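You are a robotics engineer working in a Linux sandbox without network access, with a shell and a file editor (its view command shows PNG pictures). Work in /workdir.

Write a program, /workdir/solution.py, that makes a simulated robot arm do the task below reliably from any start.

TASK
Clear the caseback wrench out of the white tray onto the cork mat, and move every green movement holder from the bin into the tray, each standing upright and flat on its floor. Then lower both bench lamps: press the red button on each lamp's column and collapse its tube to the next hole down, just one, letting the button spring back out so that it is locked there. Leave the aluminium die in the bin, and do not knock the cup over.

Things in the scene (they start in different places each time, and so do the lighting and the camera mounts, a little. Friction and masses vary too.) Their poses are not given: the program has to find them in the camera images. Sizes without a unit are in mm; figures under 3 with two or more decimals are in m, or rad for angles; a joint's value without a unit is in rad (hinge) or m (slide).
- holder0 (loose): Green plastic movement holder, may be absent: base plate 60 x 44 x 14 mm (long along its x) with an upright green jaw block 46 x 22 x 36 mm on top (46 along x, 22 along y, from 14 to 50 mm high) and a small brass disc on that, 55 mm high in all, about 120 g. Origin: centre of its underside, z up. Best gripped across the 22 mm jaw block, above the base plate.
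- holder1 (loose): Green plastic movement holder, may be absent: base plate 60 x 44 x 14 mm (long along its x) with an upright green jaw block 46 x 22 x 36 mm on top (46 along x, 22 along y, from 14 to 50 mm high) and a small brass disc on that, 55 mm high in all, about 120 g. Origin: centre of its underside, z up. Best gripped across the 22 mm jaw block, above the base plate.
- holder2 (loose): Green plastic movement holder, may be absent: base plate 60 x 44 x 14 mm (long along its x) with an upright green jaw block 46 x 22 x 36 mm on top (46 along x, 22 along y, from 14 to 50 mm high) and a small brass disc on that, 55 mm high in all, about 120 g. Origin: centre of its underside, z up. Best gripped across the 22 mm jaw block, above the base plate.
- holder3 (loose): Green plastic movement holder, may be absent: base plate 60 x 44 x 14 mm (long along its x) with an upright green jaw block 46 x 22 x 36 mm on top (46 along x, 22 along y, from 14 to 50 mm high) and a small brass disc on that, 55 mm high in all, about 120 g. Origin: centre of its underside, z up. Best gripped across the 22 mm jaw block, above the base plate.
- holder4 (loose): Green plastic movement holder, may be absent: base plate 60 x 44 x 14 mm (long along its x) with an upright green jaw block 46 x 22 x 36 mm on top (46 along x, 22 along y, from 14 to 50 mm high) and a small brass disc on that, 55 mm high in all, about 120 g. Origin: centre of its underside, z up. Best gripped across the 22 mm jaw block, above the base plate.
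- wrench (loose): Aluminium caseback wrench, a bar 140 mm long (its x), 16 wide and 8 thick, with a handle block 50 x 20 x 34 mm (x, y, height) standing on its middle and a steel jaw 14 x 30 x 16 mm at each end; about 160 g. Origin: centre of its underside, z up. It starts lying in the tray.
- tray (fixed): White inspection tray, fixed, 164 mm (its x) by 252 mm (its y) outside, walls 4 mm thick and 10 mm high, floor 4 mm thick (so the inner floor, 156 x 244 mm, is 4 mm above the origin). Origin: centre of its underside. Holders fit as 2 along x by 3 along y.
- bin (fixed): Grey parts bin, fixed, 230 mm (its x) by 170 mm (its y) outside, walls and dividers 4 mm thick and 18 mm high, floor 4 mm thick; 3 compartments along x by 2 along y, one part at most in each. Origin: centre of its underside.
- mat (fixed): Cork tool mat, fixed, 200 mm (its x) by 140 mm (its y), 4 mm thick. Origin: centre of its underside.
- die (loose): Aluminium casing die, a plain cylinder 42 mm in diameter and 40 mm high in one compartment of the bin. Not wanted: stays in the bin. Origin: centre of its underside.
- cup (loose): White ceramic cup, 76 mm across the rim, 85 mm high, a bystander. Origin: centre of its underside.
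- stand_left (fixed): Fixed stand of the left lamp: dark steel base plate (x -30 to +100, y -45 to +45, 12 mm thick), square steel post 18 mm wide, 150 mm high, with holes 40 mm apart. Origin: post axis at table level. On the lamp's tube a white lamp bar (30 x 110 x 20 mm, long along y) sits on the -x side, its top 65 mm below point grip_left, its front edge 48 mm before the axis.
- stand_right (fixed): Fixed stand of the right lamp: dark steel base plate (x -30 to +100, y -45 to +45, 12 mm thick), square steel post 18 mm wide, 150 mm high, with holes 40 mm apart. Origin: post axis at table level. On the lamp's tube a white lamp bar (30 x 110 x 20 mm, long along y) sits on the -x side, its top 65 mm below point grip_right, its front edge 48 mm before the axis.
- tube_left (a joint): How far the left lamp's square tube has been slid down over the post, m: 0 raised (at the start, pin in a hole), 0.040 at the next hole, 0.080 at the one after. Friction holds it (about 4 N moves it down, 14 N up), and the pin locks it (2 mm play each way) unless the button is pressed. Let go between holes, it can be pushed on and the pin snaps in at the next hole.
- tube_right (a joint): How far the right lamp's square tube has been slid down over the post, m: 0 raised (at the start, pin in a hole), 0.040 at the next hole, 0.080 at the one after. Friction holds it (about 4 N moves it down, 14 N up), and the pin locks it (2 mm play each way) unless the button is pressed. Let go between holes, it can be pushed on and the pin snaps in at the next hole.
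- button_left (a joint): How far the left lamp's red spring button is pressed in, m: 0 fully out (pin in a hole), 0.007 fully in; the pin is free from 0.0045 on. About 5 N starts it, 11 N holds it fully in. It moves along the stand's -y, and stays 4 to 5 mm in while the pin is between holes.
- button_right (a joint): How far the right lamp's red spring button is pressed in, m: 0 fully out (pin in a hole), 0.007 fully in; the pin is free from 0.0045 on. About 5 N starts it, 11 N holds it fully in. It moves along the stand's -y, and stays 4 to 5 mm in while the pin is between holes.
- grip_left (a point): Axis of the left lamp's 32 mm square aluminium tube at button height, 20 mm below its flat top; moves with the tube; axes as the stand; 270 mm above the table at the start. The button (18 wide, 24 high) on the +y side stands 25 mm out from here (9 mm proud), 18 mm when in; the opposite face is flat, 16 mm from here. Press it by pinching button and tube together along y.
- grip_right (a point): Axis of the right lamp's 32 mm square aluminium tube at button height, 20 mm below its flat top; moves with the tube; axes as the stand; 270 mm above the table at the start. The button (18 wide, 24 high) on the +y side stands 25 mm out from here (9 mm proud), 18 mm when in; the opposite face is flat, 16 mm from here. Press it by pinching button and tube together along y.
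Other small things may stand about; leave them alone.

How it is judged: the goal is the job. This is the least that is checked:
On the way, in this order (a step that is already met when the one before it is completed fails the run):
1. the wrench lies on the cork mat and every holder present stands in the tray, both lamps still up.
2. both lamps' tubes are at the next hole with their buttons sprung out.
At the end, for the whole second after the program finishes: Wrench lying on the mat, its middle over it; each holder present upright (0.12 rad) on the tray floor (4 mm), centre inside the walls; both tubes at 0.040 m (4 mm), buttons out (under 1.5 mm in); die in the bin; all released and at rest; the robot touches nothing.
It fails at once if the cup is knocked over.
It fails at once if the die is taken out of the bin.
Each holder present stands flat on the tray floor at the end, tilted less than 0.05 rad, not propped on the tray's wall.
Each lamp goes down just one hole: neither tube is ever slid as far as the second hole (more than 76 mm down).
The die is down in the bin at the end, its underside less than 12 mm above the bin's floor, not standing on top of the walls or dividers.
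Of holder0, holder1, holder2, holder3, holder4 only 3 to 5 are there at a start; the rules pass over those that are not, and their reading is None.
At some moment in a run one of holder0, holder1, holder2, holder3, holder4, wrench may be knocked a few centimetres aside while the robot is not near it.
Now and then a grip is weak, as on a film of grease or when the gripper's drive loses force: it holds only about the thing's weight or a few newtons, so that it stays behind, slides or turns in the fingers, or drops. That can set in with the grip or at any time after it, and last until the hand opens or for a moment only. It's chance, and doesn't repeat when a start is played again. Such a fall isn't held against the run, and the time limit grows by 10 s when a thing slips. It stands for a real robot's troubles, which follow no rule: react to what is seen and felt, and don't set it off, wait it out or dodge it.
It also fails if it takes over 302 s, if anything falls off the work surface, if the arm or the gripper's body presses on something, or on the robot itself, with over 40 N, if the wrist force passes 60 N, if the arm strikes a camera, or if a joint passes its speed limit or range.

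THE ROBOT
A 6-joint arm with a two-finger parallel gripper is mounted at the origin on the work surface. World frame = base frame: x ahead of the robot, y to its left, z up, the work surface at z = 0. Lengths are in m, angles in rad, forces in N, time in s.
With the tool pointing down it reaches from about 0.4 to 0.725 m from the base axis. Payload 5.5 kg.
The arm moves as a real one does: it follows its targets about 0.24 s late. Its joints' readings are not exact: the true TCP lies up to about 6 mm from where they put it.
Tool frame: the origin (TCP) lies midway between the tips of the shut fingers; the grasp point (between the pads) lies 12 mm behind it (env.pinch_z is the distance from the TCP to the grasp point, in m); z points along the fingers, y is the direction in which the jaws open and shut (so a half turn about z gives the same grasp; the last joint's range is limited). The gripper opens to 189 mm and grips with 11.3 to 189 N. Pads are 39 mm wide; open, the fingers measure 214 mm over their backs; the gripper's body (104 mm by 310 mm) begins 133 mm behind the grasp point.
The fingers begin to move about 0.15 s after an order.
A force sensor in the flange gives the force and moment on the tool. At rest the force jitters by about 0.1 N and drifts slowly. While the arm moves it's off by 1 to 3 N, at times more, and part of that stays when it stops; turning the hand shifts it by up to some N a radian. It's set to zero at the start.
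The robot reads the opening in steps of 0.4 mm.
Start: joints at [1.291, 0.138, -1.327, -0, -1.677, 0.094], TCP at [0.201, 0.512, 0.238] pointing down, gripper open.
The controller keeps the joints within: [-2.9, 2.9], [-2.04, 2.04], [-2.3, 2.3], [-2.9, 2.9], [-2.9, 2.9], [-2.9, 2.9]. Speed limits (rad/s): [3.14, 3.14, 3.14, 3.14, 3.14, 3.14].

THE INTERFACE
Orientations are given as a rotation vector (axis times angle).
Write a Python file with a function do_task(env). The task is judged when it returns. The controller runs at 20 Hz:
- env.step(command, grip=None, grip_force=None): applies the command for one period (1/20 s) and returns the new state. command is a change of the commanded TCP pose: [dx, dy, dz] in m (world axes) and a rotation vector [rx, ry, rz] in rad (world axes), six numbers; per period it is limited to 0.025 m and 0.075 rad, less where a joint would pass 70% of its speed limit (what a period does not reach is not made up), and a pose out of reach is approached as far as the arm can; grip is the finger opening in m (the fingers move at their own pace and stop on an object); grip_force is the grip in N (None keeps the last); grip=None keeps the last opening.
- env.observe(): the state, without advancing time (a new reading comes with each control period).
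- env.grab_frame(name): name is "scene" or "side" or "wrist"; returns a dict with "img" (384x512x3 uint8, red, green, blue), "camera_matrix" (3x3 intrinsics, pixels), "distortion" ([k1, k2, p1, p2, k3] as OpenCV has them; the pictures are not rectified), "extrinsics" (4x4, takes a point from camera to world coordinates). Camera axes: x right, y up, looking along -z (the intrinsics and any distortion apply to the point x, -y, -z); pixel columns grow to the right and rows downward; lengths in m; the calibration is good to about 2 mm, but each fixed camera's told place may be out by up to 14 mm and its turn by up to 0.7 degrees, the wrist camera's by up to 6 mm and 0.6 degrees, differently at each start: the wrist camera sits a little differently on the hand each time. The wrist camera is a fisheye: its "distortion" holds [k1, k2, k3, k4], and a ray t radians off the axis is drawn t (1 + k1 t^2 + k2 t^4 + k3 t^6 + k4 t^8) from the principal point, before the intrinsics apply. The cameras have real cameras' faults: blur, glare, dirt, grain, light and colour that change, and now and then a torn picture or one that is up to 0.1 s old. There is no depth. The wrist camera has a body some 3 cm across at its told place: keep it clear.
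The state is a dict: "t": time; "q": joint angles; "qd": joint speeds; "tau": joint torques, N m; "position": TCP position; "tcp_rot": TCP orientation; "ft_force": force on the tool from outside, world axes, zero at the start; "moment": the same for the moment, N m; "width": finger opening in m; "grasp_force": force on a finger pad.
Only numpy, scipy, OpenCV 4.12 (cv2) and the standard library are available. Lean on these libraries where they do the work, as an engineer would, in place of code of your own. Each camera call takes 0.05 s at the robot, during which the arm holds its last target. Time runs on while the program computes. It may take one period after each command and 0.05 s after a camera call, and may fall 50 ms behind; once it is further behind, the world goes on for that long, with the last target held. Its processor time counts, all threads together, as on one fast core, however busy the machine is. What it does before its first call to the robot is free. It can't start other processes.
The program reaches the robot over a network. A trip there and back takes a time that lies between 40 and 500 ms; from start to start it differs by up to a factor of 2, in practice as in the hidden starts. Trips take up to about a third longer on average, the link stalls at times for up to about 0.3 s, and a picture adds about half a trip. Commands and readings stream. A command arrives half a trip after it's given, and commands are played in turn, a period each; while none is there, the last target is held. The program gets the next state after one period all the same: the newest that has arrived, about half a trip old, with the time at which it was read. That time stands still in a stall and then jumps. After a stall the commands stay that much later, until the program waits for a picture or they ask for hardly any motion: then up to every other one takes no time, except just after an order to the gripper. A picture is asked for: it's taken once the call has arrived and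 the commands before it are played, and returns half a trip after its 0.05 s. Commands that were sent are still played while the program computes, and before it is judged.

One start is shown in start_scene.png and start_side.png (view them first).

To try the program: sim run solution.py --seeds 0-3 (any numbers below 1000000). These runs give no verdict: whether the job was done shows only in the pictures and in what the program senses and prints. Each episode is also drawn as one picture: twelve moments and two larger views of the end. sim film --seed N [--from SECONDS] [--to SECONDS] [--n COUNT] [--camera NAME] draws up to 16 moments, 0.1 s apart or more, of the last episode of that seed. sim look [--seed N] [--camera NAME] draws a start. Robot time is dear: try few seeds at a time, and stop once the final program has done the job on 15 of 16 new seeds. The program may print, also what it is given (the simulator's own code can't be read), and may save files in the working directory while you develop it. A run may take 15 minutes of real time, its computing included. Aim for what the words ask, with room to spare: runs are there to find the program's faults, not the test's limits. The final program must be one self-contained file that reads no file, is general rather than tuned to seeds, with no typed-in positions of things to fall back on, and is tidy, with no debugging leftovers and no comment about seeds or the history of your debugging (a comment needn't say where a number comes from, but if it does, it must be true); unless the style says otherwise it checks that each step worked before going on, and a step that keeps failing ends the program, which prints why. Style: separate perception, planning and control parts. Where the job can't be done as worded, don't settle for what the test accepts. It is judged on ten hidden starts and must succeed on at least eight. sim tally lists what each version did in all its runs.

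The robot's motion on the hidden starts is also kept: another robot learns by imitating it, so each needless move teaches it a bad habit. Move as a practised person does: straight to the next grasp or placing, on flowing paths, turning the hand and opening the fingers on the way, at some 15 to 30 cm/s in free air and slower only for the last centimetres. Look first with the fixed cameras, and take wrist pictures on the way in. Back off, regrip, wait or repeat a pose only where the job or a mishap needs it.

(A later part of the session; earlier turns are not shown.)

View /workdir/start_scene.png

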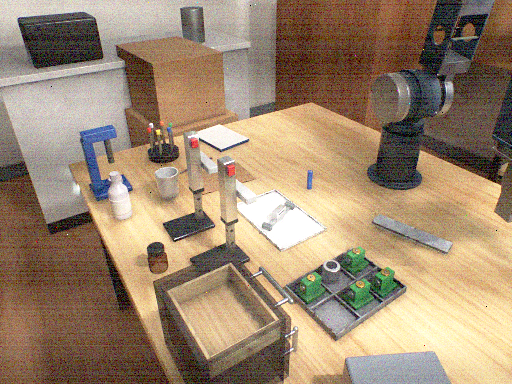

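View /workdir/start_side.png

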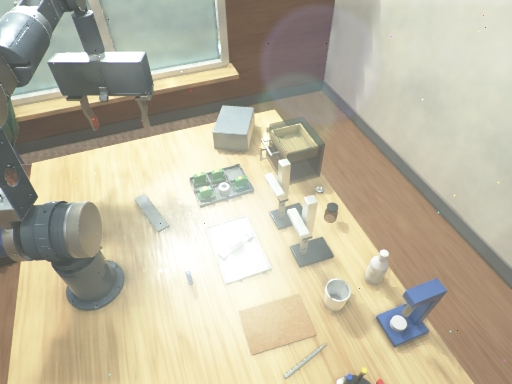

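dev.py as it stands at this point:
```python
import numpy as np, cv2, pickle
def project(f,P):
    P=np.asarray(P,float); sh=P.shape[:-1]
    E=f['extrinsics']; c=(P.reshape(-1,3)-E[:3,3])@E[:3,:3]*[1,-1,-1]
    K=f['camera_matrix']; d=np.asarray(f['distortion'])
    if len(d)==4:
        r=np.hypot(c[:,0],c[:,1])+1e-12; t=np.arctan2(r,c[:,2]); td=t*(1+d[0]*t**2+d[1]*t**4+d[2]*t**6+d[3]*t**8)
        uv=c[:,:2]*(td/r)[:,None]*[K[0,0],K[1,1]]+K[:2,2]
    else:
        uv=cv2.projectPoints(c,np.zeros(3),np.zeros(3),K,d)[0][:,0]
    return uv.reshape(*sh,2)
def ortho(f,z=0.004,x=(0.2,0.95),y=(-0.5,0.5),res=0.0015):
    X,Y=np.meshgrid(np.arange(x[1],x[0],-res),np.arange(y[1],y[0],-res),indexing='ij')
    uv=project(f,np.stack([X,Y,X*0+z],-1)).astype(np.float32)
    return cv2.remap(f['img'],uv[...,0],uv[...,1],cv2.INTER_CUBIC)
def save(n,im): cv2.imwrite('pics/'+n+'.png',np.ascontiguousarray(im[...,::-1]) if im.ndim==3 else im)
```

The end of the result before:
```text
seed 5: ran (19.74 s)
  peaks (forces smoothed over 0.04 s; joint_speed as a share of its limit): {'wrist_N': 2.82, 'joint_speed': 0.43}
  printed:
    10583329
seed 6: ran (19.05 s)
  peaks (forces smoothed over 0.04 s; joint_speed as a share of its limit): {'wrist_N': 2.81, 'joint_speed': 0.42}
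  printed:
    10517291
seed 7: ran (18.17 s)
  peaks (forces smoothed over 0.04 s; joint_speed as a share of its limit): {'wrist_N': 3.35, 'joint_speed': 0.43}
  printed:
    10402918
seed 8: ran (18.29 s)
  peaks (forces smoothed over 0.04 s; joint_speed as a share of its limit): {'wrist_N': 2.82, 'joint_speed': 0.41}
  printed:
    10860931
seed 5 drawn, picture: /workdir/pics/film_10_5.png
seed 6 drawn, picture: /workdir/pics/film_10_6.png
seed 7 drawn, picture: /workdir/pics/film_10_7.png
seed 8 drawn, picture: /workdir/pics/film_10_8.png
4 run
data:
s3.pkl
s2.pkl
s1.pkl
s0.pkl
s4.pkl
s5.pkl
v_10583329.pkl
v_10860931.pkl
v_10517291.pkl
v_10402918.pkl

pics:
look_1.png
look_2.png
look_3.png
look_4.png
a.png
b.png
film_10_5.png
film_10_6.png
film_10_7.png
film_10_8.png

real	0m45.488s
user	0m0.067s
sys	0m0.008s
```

```bash
cd /workdir; i=5; for t in 10583329 10517291 10402918 10860931; do mv data/v_$t.pkl data/v$i.pkl; i=$((i+1)); done
python3 -c "
from dev import *
np.set_printoptions(precision=4,suppress=True,linewidth=200)
rows=[]
for i in range(5,9):
    o,l=pickle.load(open(f'data/v{i}.pkl','rb'))
    rows.append(np.vstack([o[k][1]['img'] for k in (4,6,9,10)]))
save('a',np.hstack(rows))
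save('b',cv2.resize(np.vstack([np.hstack([o[k][1]['img'] for k in (4,6)]),np.hstack([o[k][1]['img'] for k in (14,11)])]),None,fx=2,fy=2,interpolation=cv2.INTER_CUBIC))
for c,g,s in l[:50:2]+l[-55:]: print(round(s['t'],3),c,s['position'],g,round(s['width'],4),s['ft_force'],round(s['grasp_force'],1))
from scipy.spatial.transform import Rotation as R
for n,f,s in o:
  if n=='wrist':
    T=np.eye(4);T[:3,:3]=R.from_rotvec(s['tcp_rot']).as_matrix();T[:3,3]=s['position']
    X=np.linalg.inv(T)@f['extrinsics'];print(X[:3,3],R.from_matrix(X[:3,:3]).as_rotvec(),s['position'],s['q'])
"
```

View /workdir/pics/a.png

View /workdir/pics/b.png

View /workdir/pics/film_10_8.png

```text
0.692 [0.2012 0.5113 0.2379 1.1953] [0.2007 0.5119 0.238 ] 0.07 0.1884 [0.2186 0.2213 0.267 ] 0.0
0.792 [0.2047 0.5066 0.2374 1.1819] [0.2007 0.5119 0.238 ] 0.07 0.1884 [ 0.3773  0.2586 -0.1125] 0.0
0.875 [0.2115 0.4978 0.2363 1.1565] [0.2007 0.5119 0.238 ] 0.07 0.1884 [-0.0241  0.1418  0.016 ] 0.0
0.992 [0.2211 0.4853 0.2348 1.1207] [0.201  0.5119 0.239 ] 0.07 0.1782 [-0.8106  0.6927 -0.6074] 0.0
1.092 [0.233  0.4697 0.2329 1.0757] [0.2034 0.5088 0.2397] 0.07 0.1513 [-1.2749  2.1408  0.5816] 0.0
1.175 [0.2471 0.4514 0.2307 1.0232] [0.2075 0.5032 0.2387] 0.07 0.1264 [-0.632   2.1096 -0.0167] 0.0
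1.292 [0.2627 0.431  0.2282 0.9644] [0.2166 0.4916 0.2368] 0.07 0.0916 [-0.4733  1.7398  0.1601] 0.0
1.383 [0.2797 0.409  0.2255 0.901 ] [0.2263 0.4794 0.2351] 0.07 0.0733 [-0.2685  0.9914 -0.127 ] 0.0
1.492 [0.2975 0.3858 0.2226 0.8343] [0.24   0.462  0.2329] 0.07 0.0702 [-0.751   0.3877 -0.3593] 0.0
1.575 [0.3157 0.3619 0.2197 0.7657] [0.252  0.4468 0.2311] 0.07 0.0702 [-0.1616  2.4996 -0.0165] 0.0
1.692 [0.3341 0.338  0.2168 0.6968] [0.2705 0.4231 0.2283] 0.07 0.0702 [-2.1063  1.9979  0.2057] 0.0
1.792 [0.3522 0.3144 0.2139 0.629 ] [0.2875 0.4012 0.2256] 0.07 0.0698 [-0.6861  1.9908 -0.162 ] 0.0
1.892 [0.3696 0.2917 0.2112 0.5638] [0.3053 0.3783 0.2228] 0.07 0.0698 [-1.4848  2.1265  0.1403] 0.0
1.983 [0.386  0.2704 0.2086 0.5025] [0.3218 0.3569 0.2201] 0.07 0.0698 [-1.189   1.567   0.3331] 0.0
2.092 [0.4009 0.251  0.2062 0.4467] [0.3412 0.3316 0.217 ] 0.07 0.0698 [-1.4081  2.1875 -0.7683] 0.0
2.192 [0.4139 0.234  0.2041 0.3977] [0.3587 0.3087 0.2141] 0.07 0.0698 [-1.2146  1.7085  0.2577] 0.0
2.2 [0.4248 0.2199 0.2024 0.3572] [0.3601 0.3068 0.2139] 0.07 0.0698 [-0.9311  1.6691  0.3143] 0.0
2.2 [0.433  0.2092 0.2011 0.3264] [0.3601 0.3068 0.2139] 0.07 0.0698 [-0.9311  1.6691  0.3143] 0.0
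2.492 [0.4382 0.2024 0.2003 0.3068] [0.4027 0.2505 0.2088] 0.07 0.0698 [ 0.2823 -0.1364  0.4052] 0.0
2.592 [0.44 0.2  0.2  0.3 ] [0.4092 0.2414 0.2078] 0.07 0.0698 [-1.6756  2.9418  0.3773] 0.0
2.683 [0.44 0.2  0.2  0.3 ] [0.4145 0.2337 0.2058] 0.07 0.0698 [-1.3701  3.8841  0.1621] 0.0
2.792 [0.44 0.2  0.2  0.3 ] [0.4215 0.2226 0.2025] 0.07 0.0698 [-1.2228  2.4318 -0.1372] 0.0
3.175 [0.4402 0.1989 0.1997 0.2986] [0.4379 0.2012 0.1994] None 0.0698 [-1.634   3.4071  0.0718] 0.0
3.292 [0.4416 0.1905 0.1972 0.2881] [0.4391 0.2005 0.1999] None 0.0698 [-1.775   3.2205  0.0624] 0.0
3.392 [0.4442 0.175  0.1927 0.2688] [0.4396 0.2001 0.2001] None 0.0698 [-2.0205  3.4568 -0.1399] 0.0
13.092 [0.6507 0.0568 0.34   0.    ] [0.5652 0.0772 0.3412] None 0.0799 [-3.7101  5.0791 -0.4137] 0.0
13.142 [0.6624 0.0541 0.34   0.    ] [0.5739 0.0753 0.3415] None 0.0799 [-3.0681  4.8734  0.0123] 0.0
13.167 [0.6717 0.0519 0.34   0.    ] [0.579  0.0743 0.3416] None 0.0799 [-3.2018  5.1295 -0.4937] 0.0
13.233 [0.6778 0.0505 0.34   0.    ] [0.5943 0.071  0.3421] None 0.0799 [-3.4451  4.1682 -1.0217] 0.0
13.292 [0.68 0.05 0.34 0.  ] [0.6092 0.0678 0.3425] None 0.0799 [-2.0993  5.972   0.73  ] 0.0
13.333 [0.68 0.05 0.34 0.  ] [0.6202 0.0654 0.3427] None 0.0799 [-0.0165  5.5217  0.0956] 0.0
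13.392 [0.68 0.05 0.34 0.  ] [0.6346 0.0621 0.3426] None 0.0799 [-1.7975  4.686  -0.4146] 0.0
13.433 [0.68 0.05 0.34 0.  ] [0.644  0.0599 0.3425] None 0.0799 [-0.3901  4.1222  0.4593] 0.0
13.483 [0.68 0.05 0.34 0.  ] [0.6539 0.0575 0.3422] None 0.0799 [-0.2771  3.307   0.4129] 0.0
13.542 [0.68 0.05 0.34 0.  ] [0.663  0.0551 0.3415] None 0.0799 [ 1.5353  3.2466 -0.0635] 0.0
14.267 [0.68   0.0486 0.34   0.    ] [0.6801 0.0502 0.3406] None 0.0799 [-1.5537  4.8293 -0.0123] 0.0
14.325 [0.68   0.0444 0.34   0.    ] [0.6801 0.0502 0.3405] None 0.0799 [-1.5395  4.7093 -0.2801] 0.0
14.383 [0.68   0.0379 0.34   0.    ] [0.6801 0.0502 0.3405] None 0.0799 [-1.4298  4.5251 -0.1797] 0.0
14.425 [0.68   0.0292 0.34   0.    ] [0.6801 0.0502 0.3405] None 0.0799 [-1.4081  4.4573 -0.3303] 0.0
14.483 [0.68   0.0188 0.34   0.    ] [0.6801 0.05   0.3405] None 0.0799 [-1.4798  5.566  -0.4131] 0.0
14.517 [0.68   0.0068 0.34   0.    ] [0.6801 0.0494 0.3405] None 0.0799 [-1.5397  6.0586 -0.092 ] 0.0
14.558 [ 0.68   -0.0063  0.34    0.    ] [0.6802 0.0481 0.3405] None 0.0799 [-1.9706  6.4191  0.0512] 0.0
14.633 [ 0.68   -0.0204  0.34    0.    ] [0.6805 0.0436 0.3405] None 0.0799 [-1.6041  6.7044 -0.2943] 0.0
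14.683 [ 0.68   -0.0351  0.34    0.    ] [0.6807 0.0387 0.3406] None 0.0799 [-1.8602  6.7326  0.2479] 0.0
14.733 [ 0.68 -0.05  0.34  0.  ] [0.6805 0.0319 0.3407] None 0.0799 [-1.1913  6.9156  0.0622] 0.0
14.75 [ 0.68  -0.065  0.34   0.   ] [0.6803 0.0292 0.3407] None 0.0799 [-2.161   7.1761 -0.5802] 0.0
14.833 [ 0.68   -0.0796  0.34    0.    ] [0.6805 0.0134 0.3406] None 0.0799 [-1.5521  6.8741 -1.0476] 0.0
14.875 [ 0.68   -0.0937  0.34    0.    ] [0.6806 0.0041 0.3407] None 0.0799 [-2.0032  5.7058 -1.4268] 0.0
14.917 [ 0.68   -0.1068  0.34    0.    ] [ 0.6806 -0.006   0.3406] None 0.0799 [-1.0396  4.2717  0.2086] 0.0
14.983 [ 0.68   -0.1188  0.34    0.    ] [ 0.6803 -0.0218  0.3406] None 0.0799 [-1.5789  4.2073  0.4188] 0.0
15.025 [ 0.68   -0.1292  0.34    0.    ] [ 0.6802 -0.0311  0.3405] None 0.0799 [-1.387   4.4266  0.7761] 0.0
15.083 [ 0.68   -0.1379  0.34    0.    ] [ 0.6807 -0.0447  0.3403] None 0.0799 [-0.7368  5.3501 -0.1408] 0.0
15.133 [ 0.68   -0.1444  0.34    0.    ] [ 0.6807 -0.057   0.3404] None 0.0799 [-0.9818  5.7126 -0.5196] 0.0
15.175 [ 0.68   -0.1485  0.34    0.    ] [ 0.6807 -0.0676  0.3404] None 0.0799 [-1.0225  5.0446 -1.2941] 0.0
15.225 [ 0.68 -0.15  0.34  0.  ] [ 0.6807 -0.0804  0.3405] None 0.0799 [-1.3212  4.3723 -0.8604] 0.0
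15.283 [ 0.68 -0.15  0.34  0.  ] [ 0.6808 -0.0948  0.3405] None 0.0799 [-0.5149  4.6104 -0.7318] 0.0
15.325 [ 0.68 -0.15  0.34  0.  ] [ 0.6807 -0.1047  0.3406] None 0.0799 [-0.7122  3.8191 -0.7584] 0.0
15.383 [ 0.68 -0.15  0.34  0.  ] [ 0.6807 -0.1171  0.3405] None 0.0799 [-1.2223  3.5354 -0.219 ] 0.0
15.433 [ 0.68 -0.15  0.34  0.  ] [ 0.6806 -0.1262  0.3405] None 0.0799 [-1.9838  3.1101  0.0172] 0.0
15.475 [ 0.68 -0.15  0.34  0.  ] [ 0.6804 -0.1325  0.3404] None 0.0799 [-1.5577  2.7552  0.6741] 0.0
15.75 [ 0.68 -0.15  0.34  0.  ] [ 0.68   -0.1482  0.3406] 0.0 0.0799 [-1.3643  4.3316  0.0979] 0.0
15.808 [ 0.68 -0.15  0.34  0.  ] [ 0.6801 -0.1488  0.3406] 0.0 0.0799 [-1.2957  4.3593  0.0905] 0.0
15.858 [ 0.68 -0.15  0.34  0.  ] [ 0.6801 -0.149   0.3406] 0.0 0.0799 [-1.0269  4.3695 -0.0937] 0.0
15.908 [ 0.68 -0.15  0.34  0.  ] [ 0.6802 -0.1492  0.3406] 0.0 0.0799 [-1.2143  4.7977 -0.0061] 0.0
15.958 [ 0.68 -0.15  0.34  0.  ] [ 0.6802 -0.1493  0.3405] 0.0 0.0799 [-1.2671  4.4892  0.3065] 0.0
16.008 [ 0.68 -0.15  0.34  0.  ] [ 0.6802 -0.1494  0.3405] 0.0 0.0764 [-1.3376  4.7283 -0.1207] 0.0
16.05 [ 0.68 -0.15  0.34  0.  ] [ 0.6802 -0.1494  0.3405] 0.0 0.0679 [-1.3682  5.0419 -0.1701] 0.0
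16.1 [ 0.68 -0.15  0.34  0.  ] [ 0.6802 -0.1495  0.3405] 0.0 0.0546 [-1.3046  5.181  -0.0944] 0.0
16.158 [ 0.68 -0.15  0.34  0.  ] [ 0.6802 -0.1496  0.3404] 0.0 0.0378 [-1.5239  4.6874 -0.0647] 0.0
16.2 [ 0.68 -0.15  0.34  0.  ] [ 0.6802 -0.1496  0.3405] 0.0 0.0254 [-1.3104  4.7964 -0.3757] 0.0
16.258 [ 0.68 -0.15  0.34  0.  ] [ 0.6802 -0.1496  0.3404] 0.0 0.009 [-1.5127  4.46   -0.0169] 0.0
16.292 [ 0.68 -0.15  0.34  0.  ] [ 0.6802 -0.1497  0.3404] 0.0 0.0047 [-1.2897  4.5771 -0.2007] 0.0
16.35 [ 0.68 -0.15  0.34  0.  ] [ 0.6801 -0.1497  0.3404] 0.0 0.0012 [-1.3677  4.4983  0.0087] 0.0
16.4 [ 0.68 -0.15  0.34  0.  ] [ 0.6801 -0.1497  0.3404] 0.0 0.0004 [-1.5626  4.2022  0.0846] 0.0
16.458 [ 0.68 -0.15  0.34  0.  ] [ 0.6801 -0.1498  0.3404] 0.0 0.0004 [-1.5698  4.907  -0.2549] 0.0
16.508 [ 0.68 -0.15  0.34  0.  ] [ 0.6801 -0.1498  0.3404] 0.0 0.0004 [-1.4163  4.8261  0.0724] 0.0
16.558 [ 0.68 -0.15  0.34  0.  ] [ 0.6801 -0.1498  0.3404] 0.0 0.0004 [-1.3729  4.7609  0.1764] 0.0
16.575 [ 0.68 -0.15  0.34  0.  ] [ 0.6801 -0.1498  0.3404] 0.0 0.0004 [-1.2835  4.7065  0.1862] 0.0
16.65 [ 0.68 -0.15  0.34  0.  ] [ 0.6801 -0.1498  0.3404] 0.0 0.0004 [-1.2885  4.8486  0.2024] 0.0
16.708 [ 0.68 -0.15  0.34  0.  ] [ 0.6801 -0.1498  0.3404] 0.0 0.0004 [-1.3951  5.0061  0.1227] 0.0
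[ 0.0843  0.0171 -0.2436] [2.0988 2.0969 0.2452] [0.2007 0.5119 0.238 ] [ 1.2906  0.138  -1.3278  0.0001 -1.6767  0.0936]
[ 0.0829  0.0134 -0.2428] [2.105  2.0873 0.2455] [0.4373 0.2016 0.1992] [ 0.5388 -0.0511 -1.6009  0.0001 -1.5948  0.2327]
[ 0.0842  0.0145 -0.2452] [2.1022 2.095  0.2434] [ 0.4806 -0.0381  0.1319] [ 0.0276 -0.0474 -1.7323  0.0001 -1.4548  0.0259]
[ 0.0841  0.0145 -0.2429] [2.0981 2.0972 0.2461] [ 0.49   -0.298   0.1299] [-0.4568  0.2018 -1.4728  0.0001 -1.4672 -0.4569]
[ 0.0843  0.0182 -0.2435] [2.099  2.0967 0.2451] [0.5001 0.2892 0.1304] [ 0.6133  0.2128 -1.4592  0.0001 -1.4697  0.6135]
[ 0.0833  0.0143 -0.2418] [2.0997 2.0983 0.244 ] [0.5495 0.0827 0.3394] [ 0.242   0.2119 -1.0359  0.0001 -1.8908  0.2426]
[ 0.0814  0.0161 -0.2436] [2.0983 2.0966 0.2457] [0.6778 0.0508 0.3403] [ 0.1504  0.697  -0.3772  0.0001 -2.0683  0.1506]
[ 0.0845  0.0132 -0.2433] [2.0978 2.0977 0.2457] [ 0.68   -0.1474  0.3405] [-0.1397  0.8376 -0.1512  0.0001 -2.1528 -0.1385]
[ 0.0843  0.0171 -0.2436] [2.0988 2.0969 0.2452] [ 0.6801 -0.1498  0.3404] [-0.143   0.8468 -0.136   0.0001 -2.1588 -0.1431]
```

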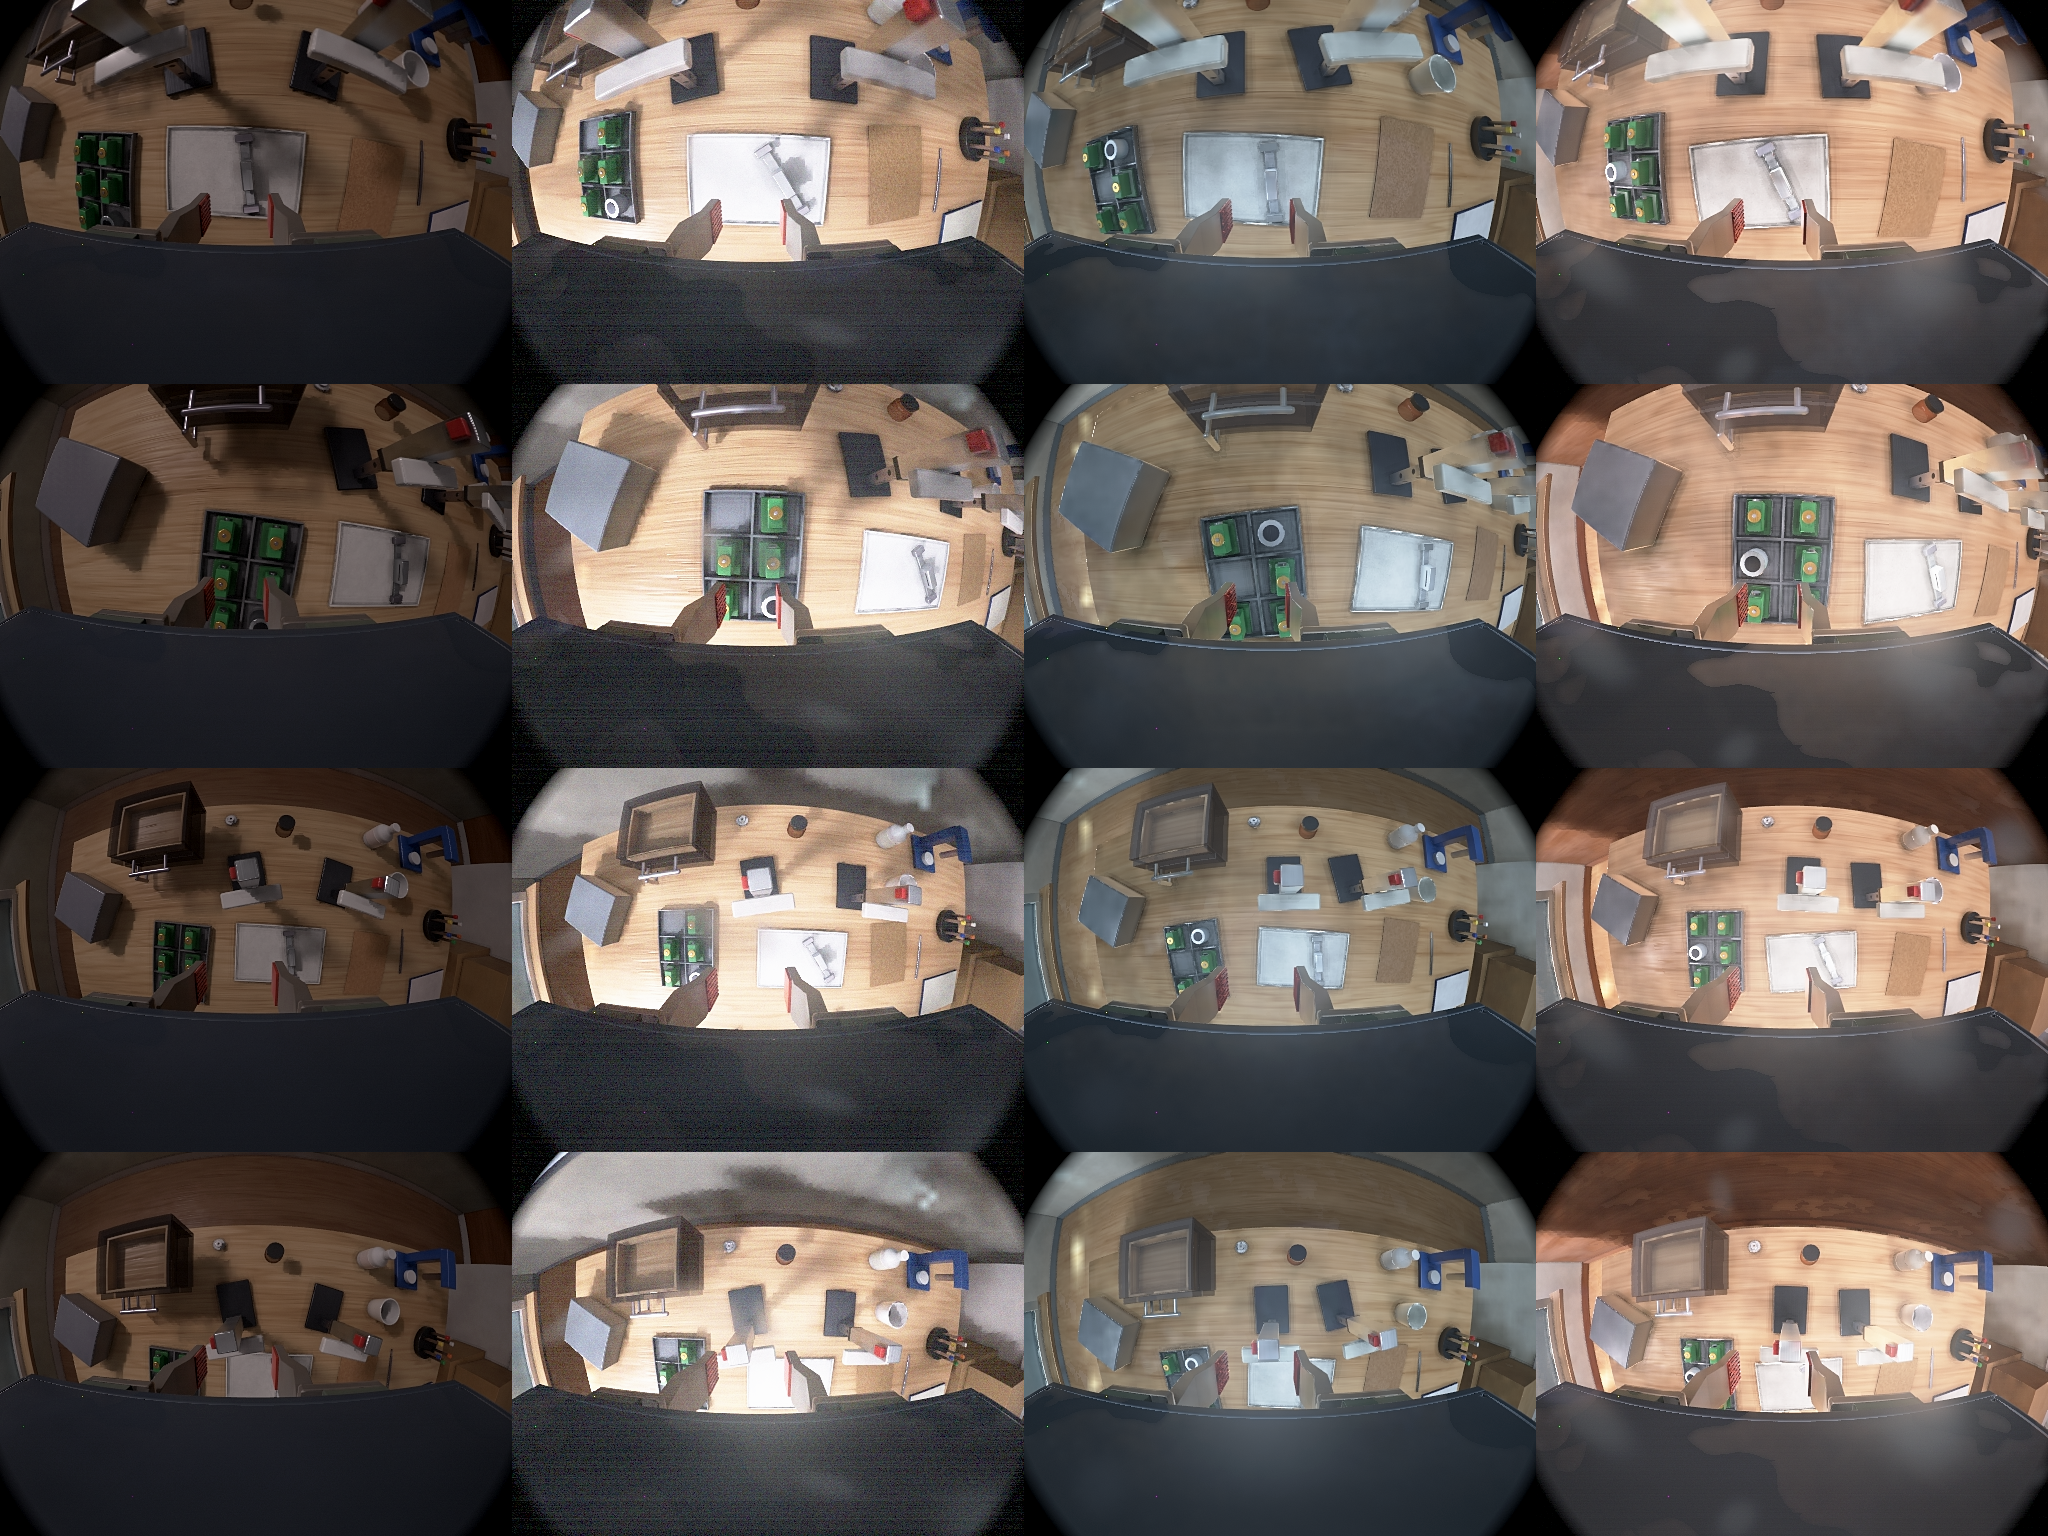

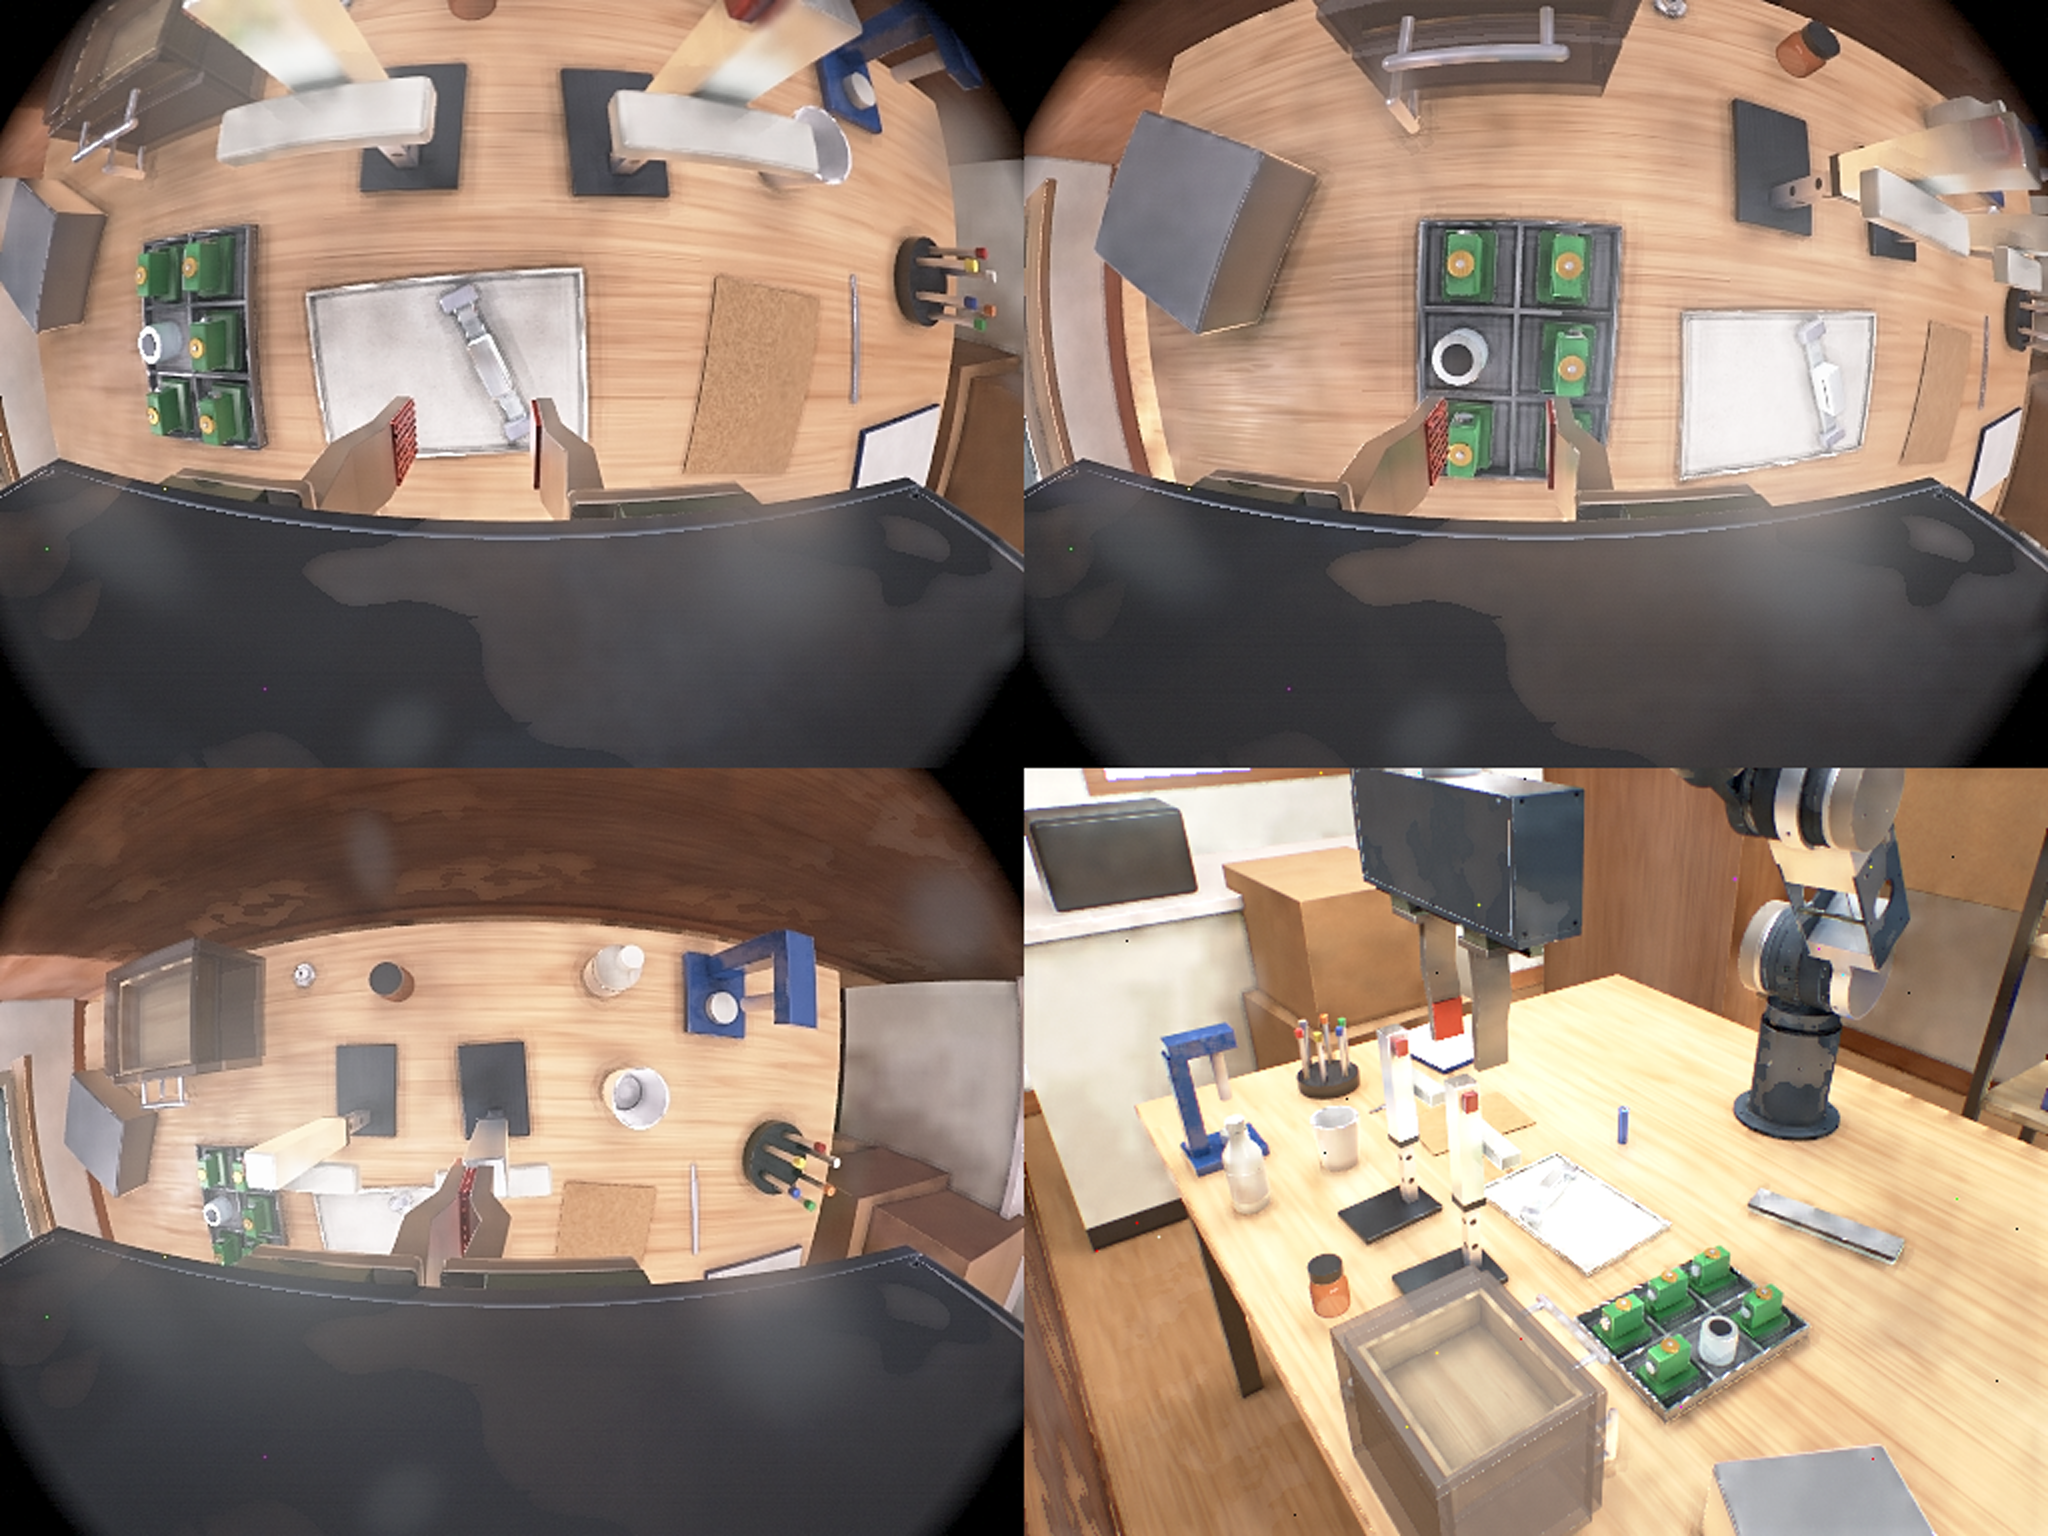

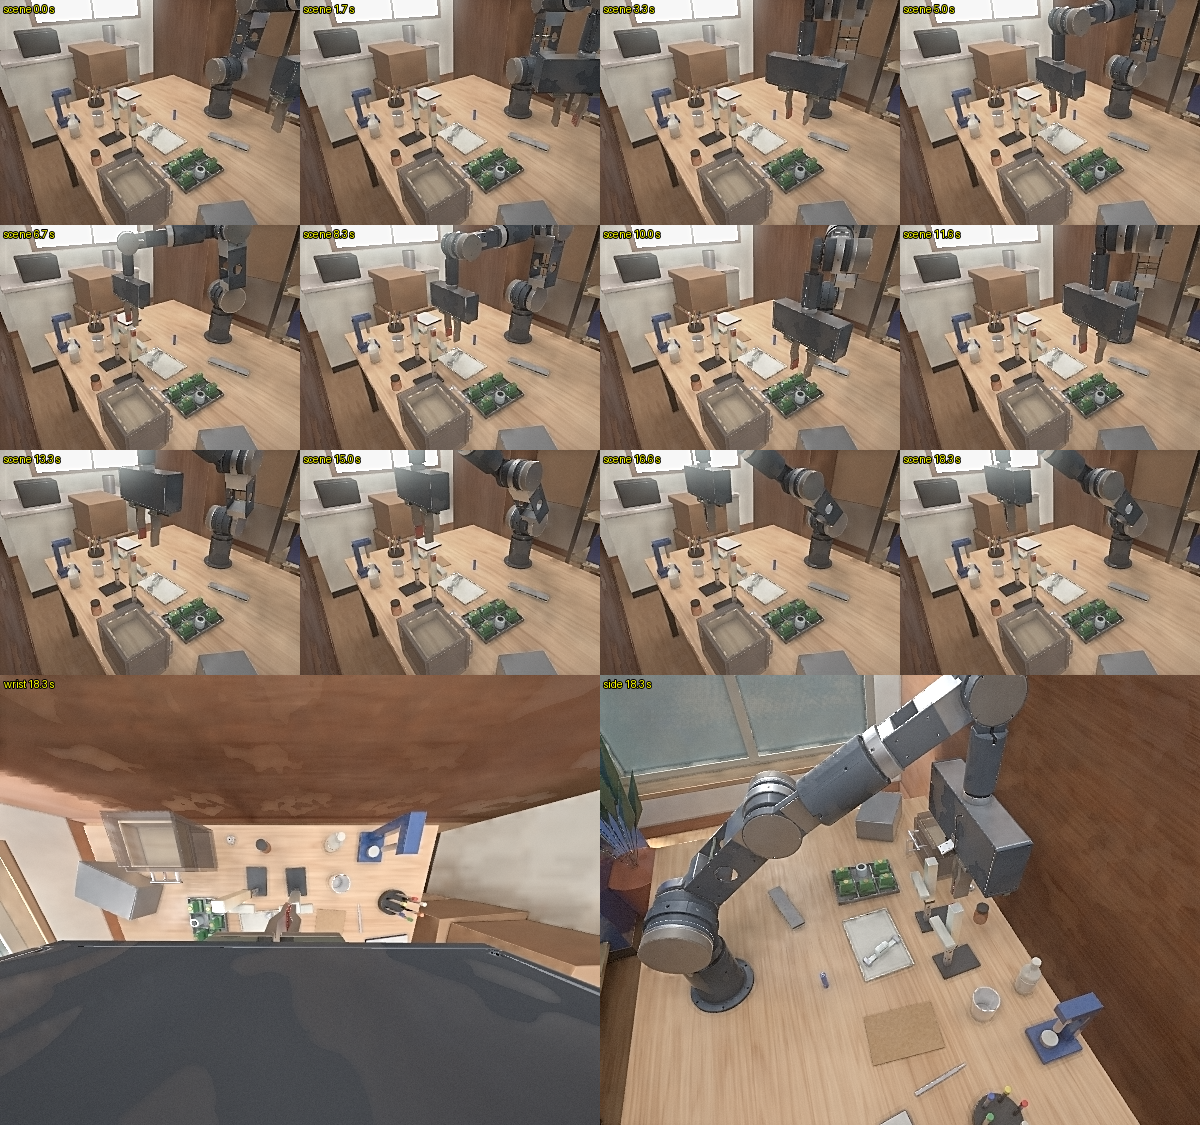

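```bash
cd /workdir; cat > t1.py <<'E'
from dev import *
from scipy.spatial.transform import Rotation as R
from scipy.optimize import least_squares
np.set_printoptions(precision=5,suppress=True,linewidth=200)
rows=[]
Q=[];P=[]
for i in (6,7,8):
    o,l=pickle.load(open(f'data/v{i}.pkl','rb'))
    Q+=[s['q'] for c,g,s in l];P+=[s['position'] for c,g,s in l]
    n,f,s=o[2];T=np.eye(4);T[:3,:3]=R.from_rotvec(s['tcp_rot']).as_matrix();T[:3,3]=s['position']
    X=np.linalg.inv(T)@f['extrinsics']
    for k in (2,5):
        n,f,s=o[k]; g=dict(f,extrinsics=X); w=s['width']/2
        im=cv2.resize(f['img'],None,fx=4,fy=4,interpolation=cv2.INTER_CUBIC)
        def line(a,b):
            for p in project(g,np.linspace(a,b,int(np.linalg.norm(np.subtract(a,b))/.004)+2)): cv2.circle(im,tuple(np.round((p+.5)*4-.5).astype(int)),1,(0,255,255),-1)
        line([.052,-.155,-.1445],[.052,.155,-.1445])
        for sg in(-1,1):
            line([.052,sg*.155,-.1445],[.052,sg*.155,-.22])
            line([.0195,sg*w,0],[-.0195,sg*w,0]);line([.0195,sg*w,0],[.0195,sg*w,-.04]);line([-.0195,sg*w,0],[-.0195,sg*w,-.04])
        rows.append(im[720:1150])
save('a',np.vstack(rows[:2]+rows[3:]))
Q=np.array(Q);P=np.array(P)
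r=P[:,0]*np.cos(Q[:,0])+P[:,1]*np.sin(Q[:,0]);a=Q[:,1];b=Q[:,1]-Q[:,2];c=b-Q[:,4]
z=P[:,2]+1j*r;A=np.c_[np.ones(len(a)),np.exp(1j*a),np.exp(1j*b),np.exp(1j*c)]
x=np.linalg.lstsq(A,z,rcond=None)[0];print(x,abs(A@x-z).max())
E
python3 t1.py
```

View /workdir/pics/a.png

```text
[0.29329-0.00011j 0.37249-0.j      0.49935+0.00001j 0.47654-0.00011j] 3.958164824756454e-06
```

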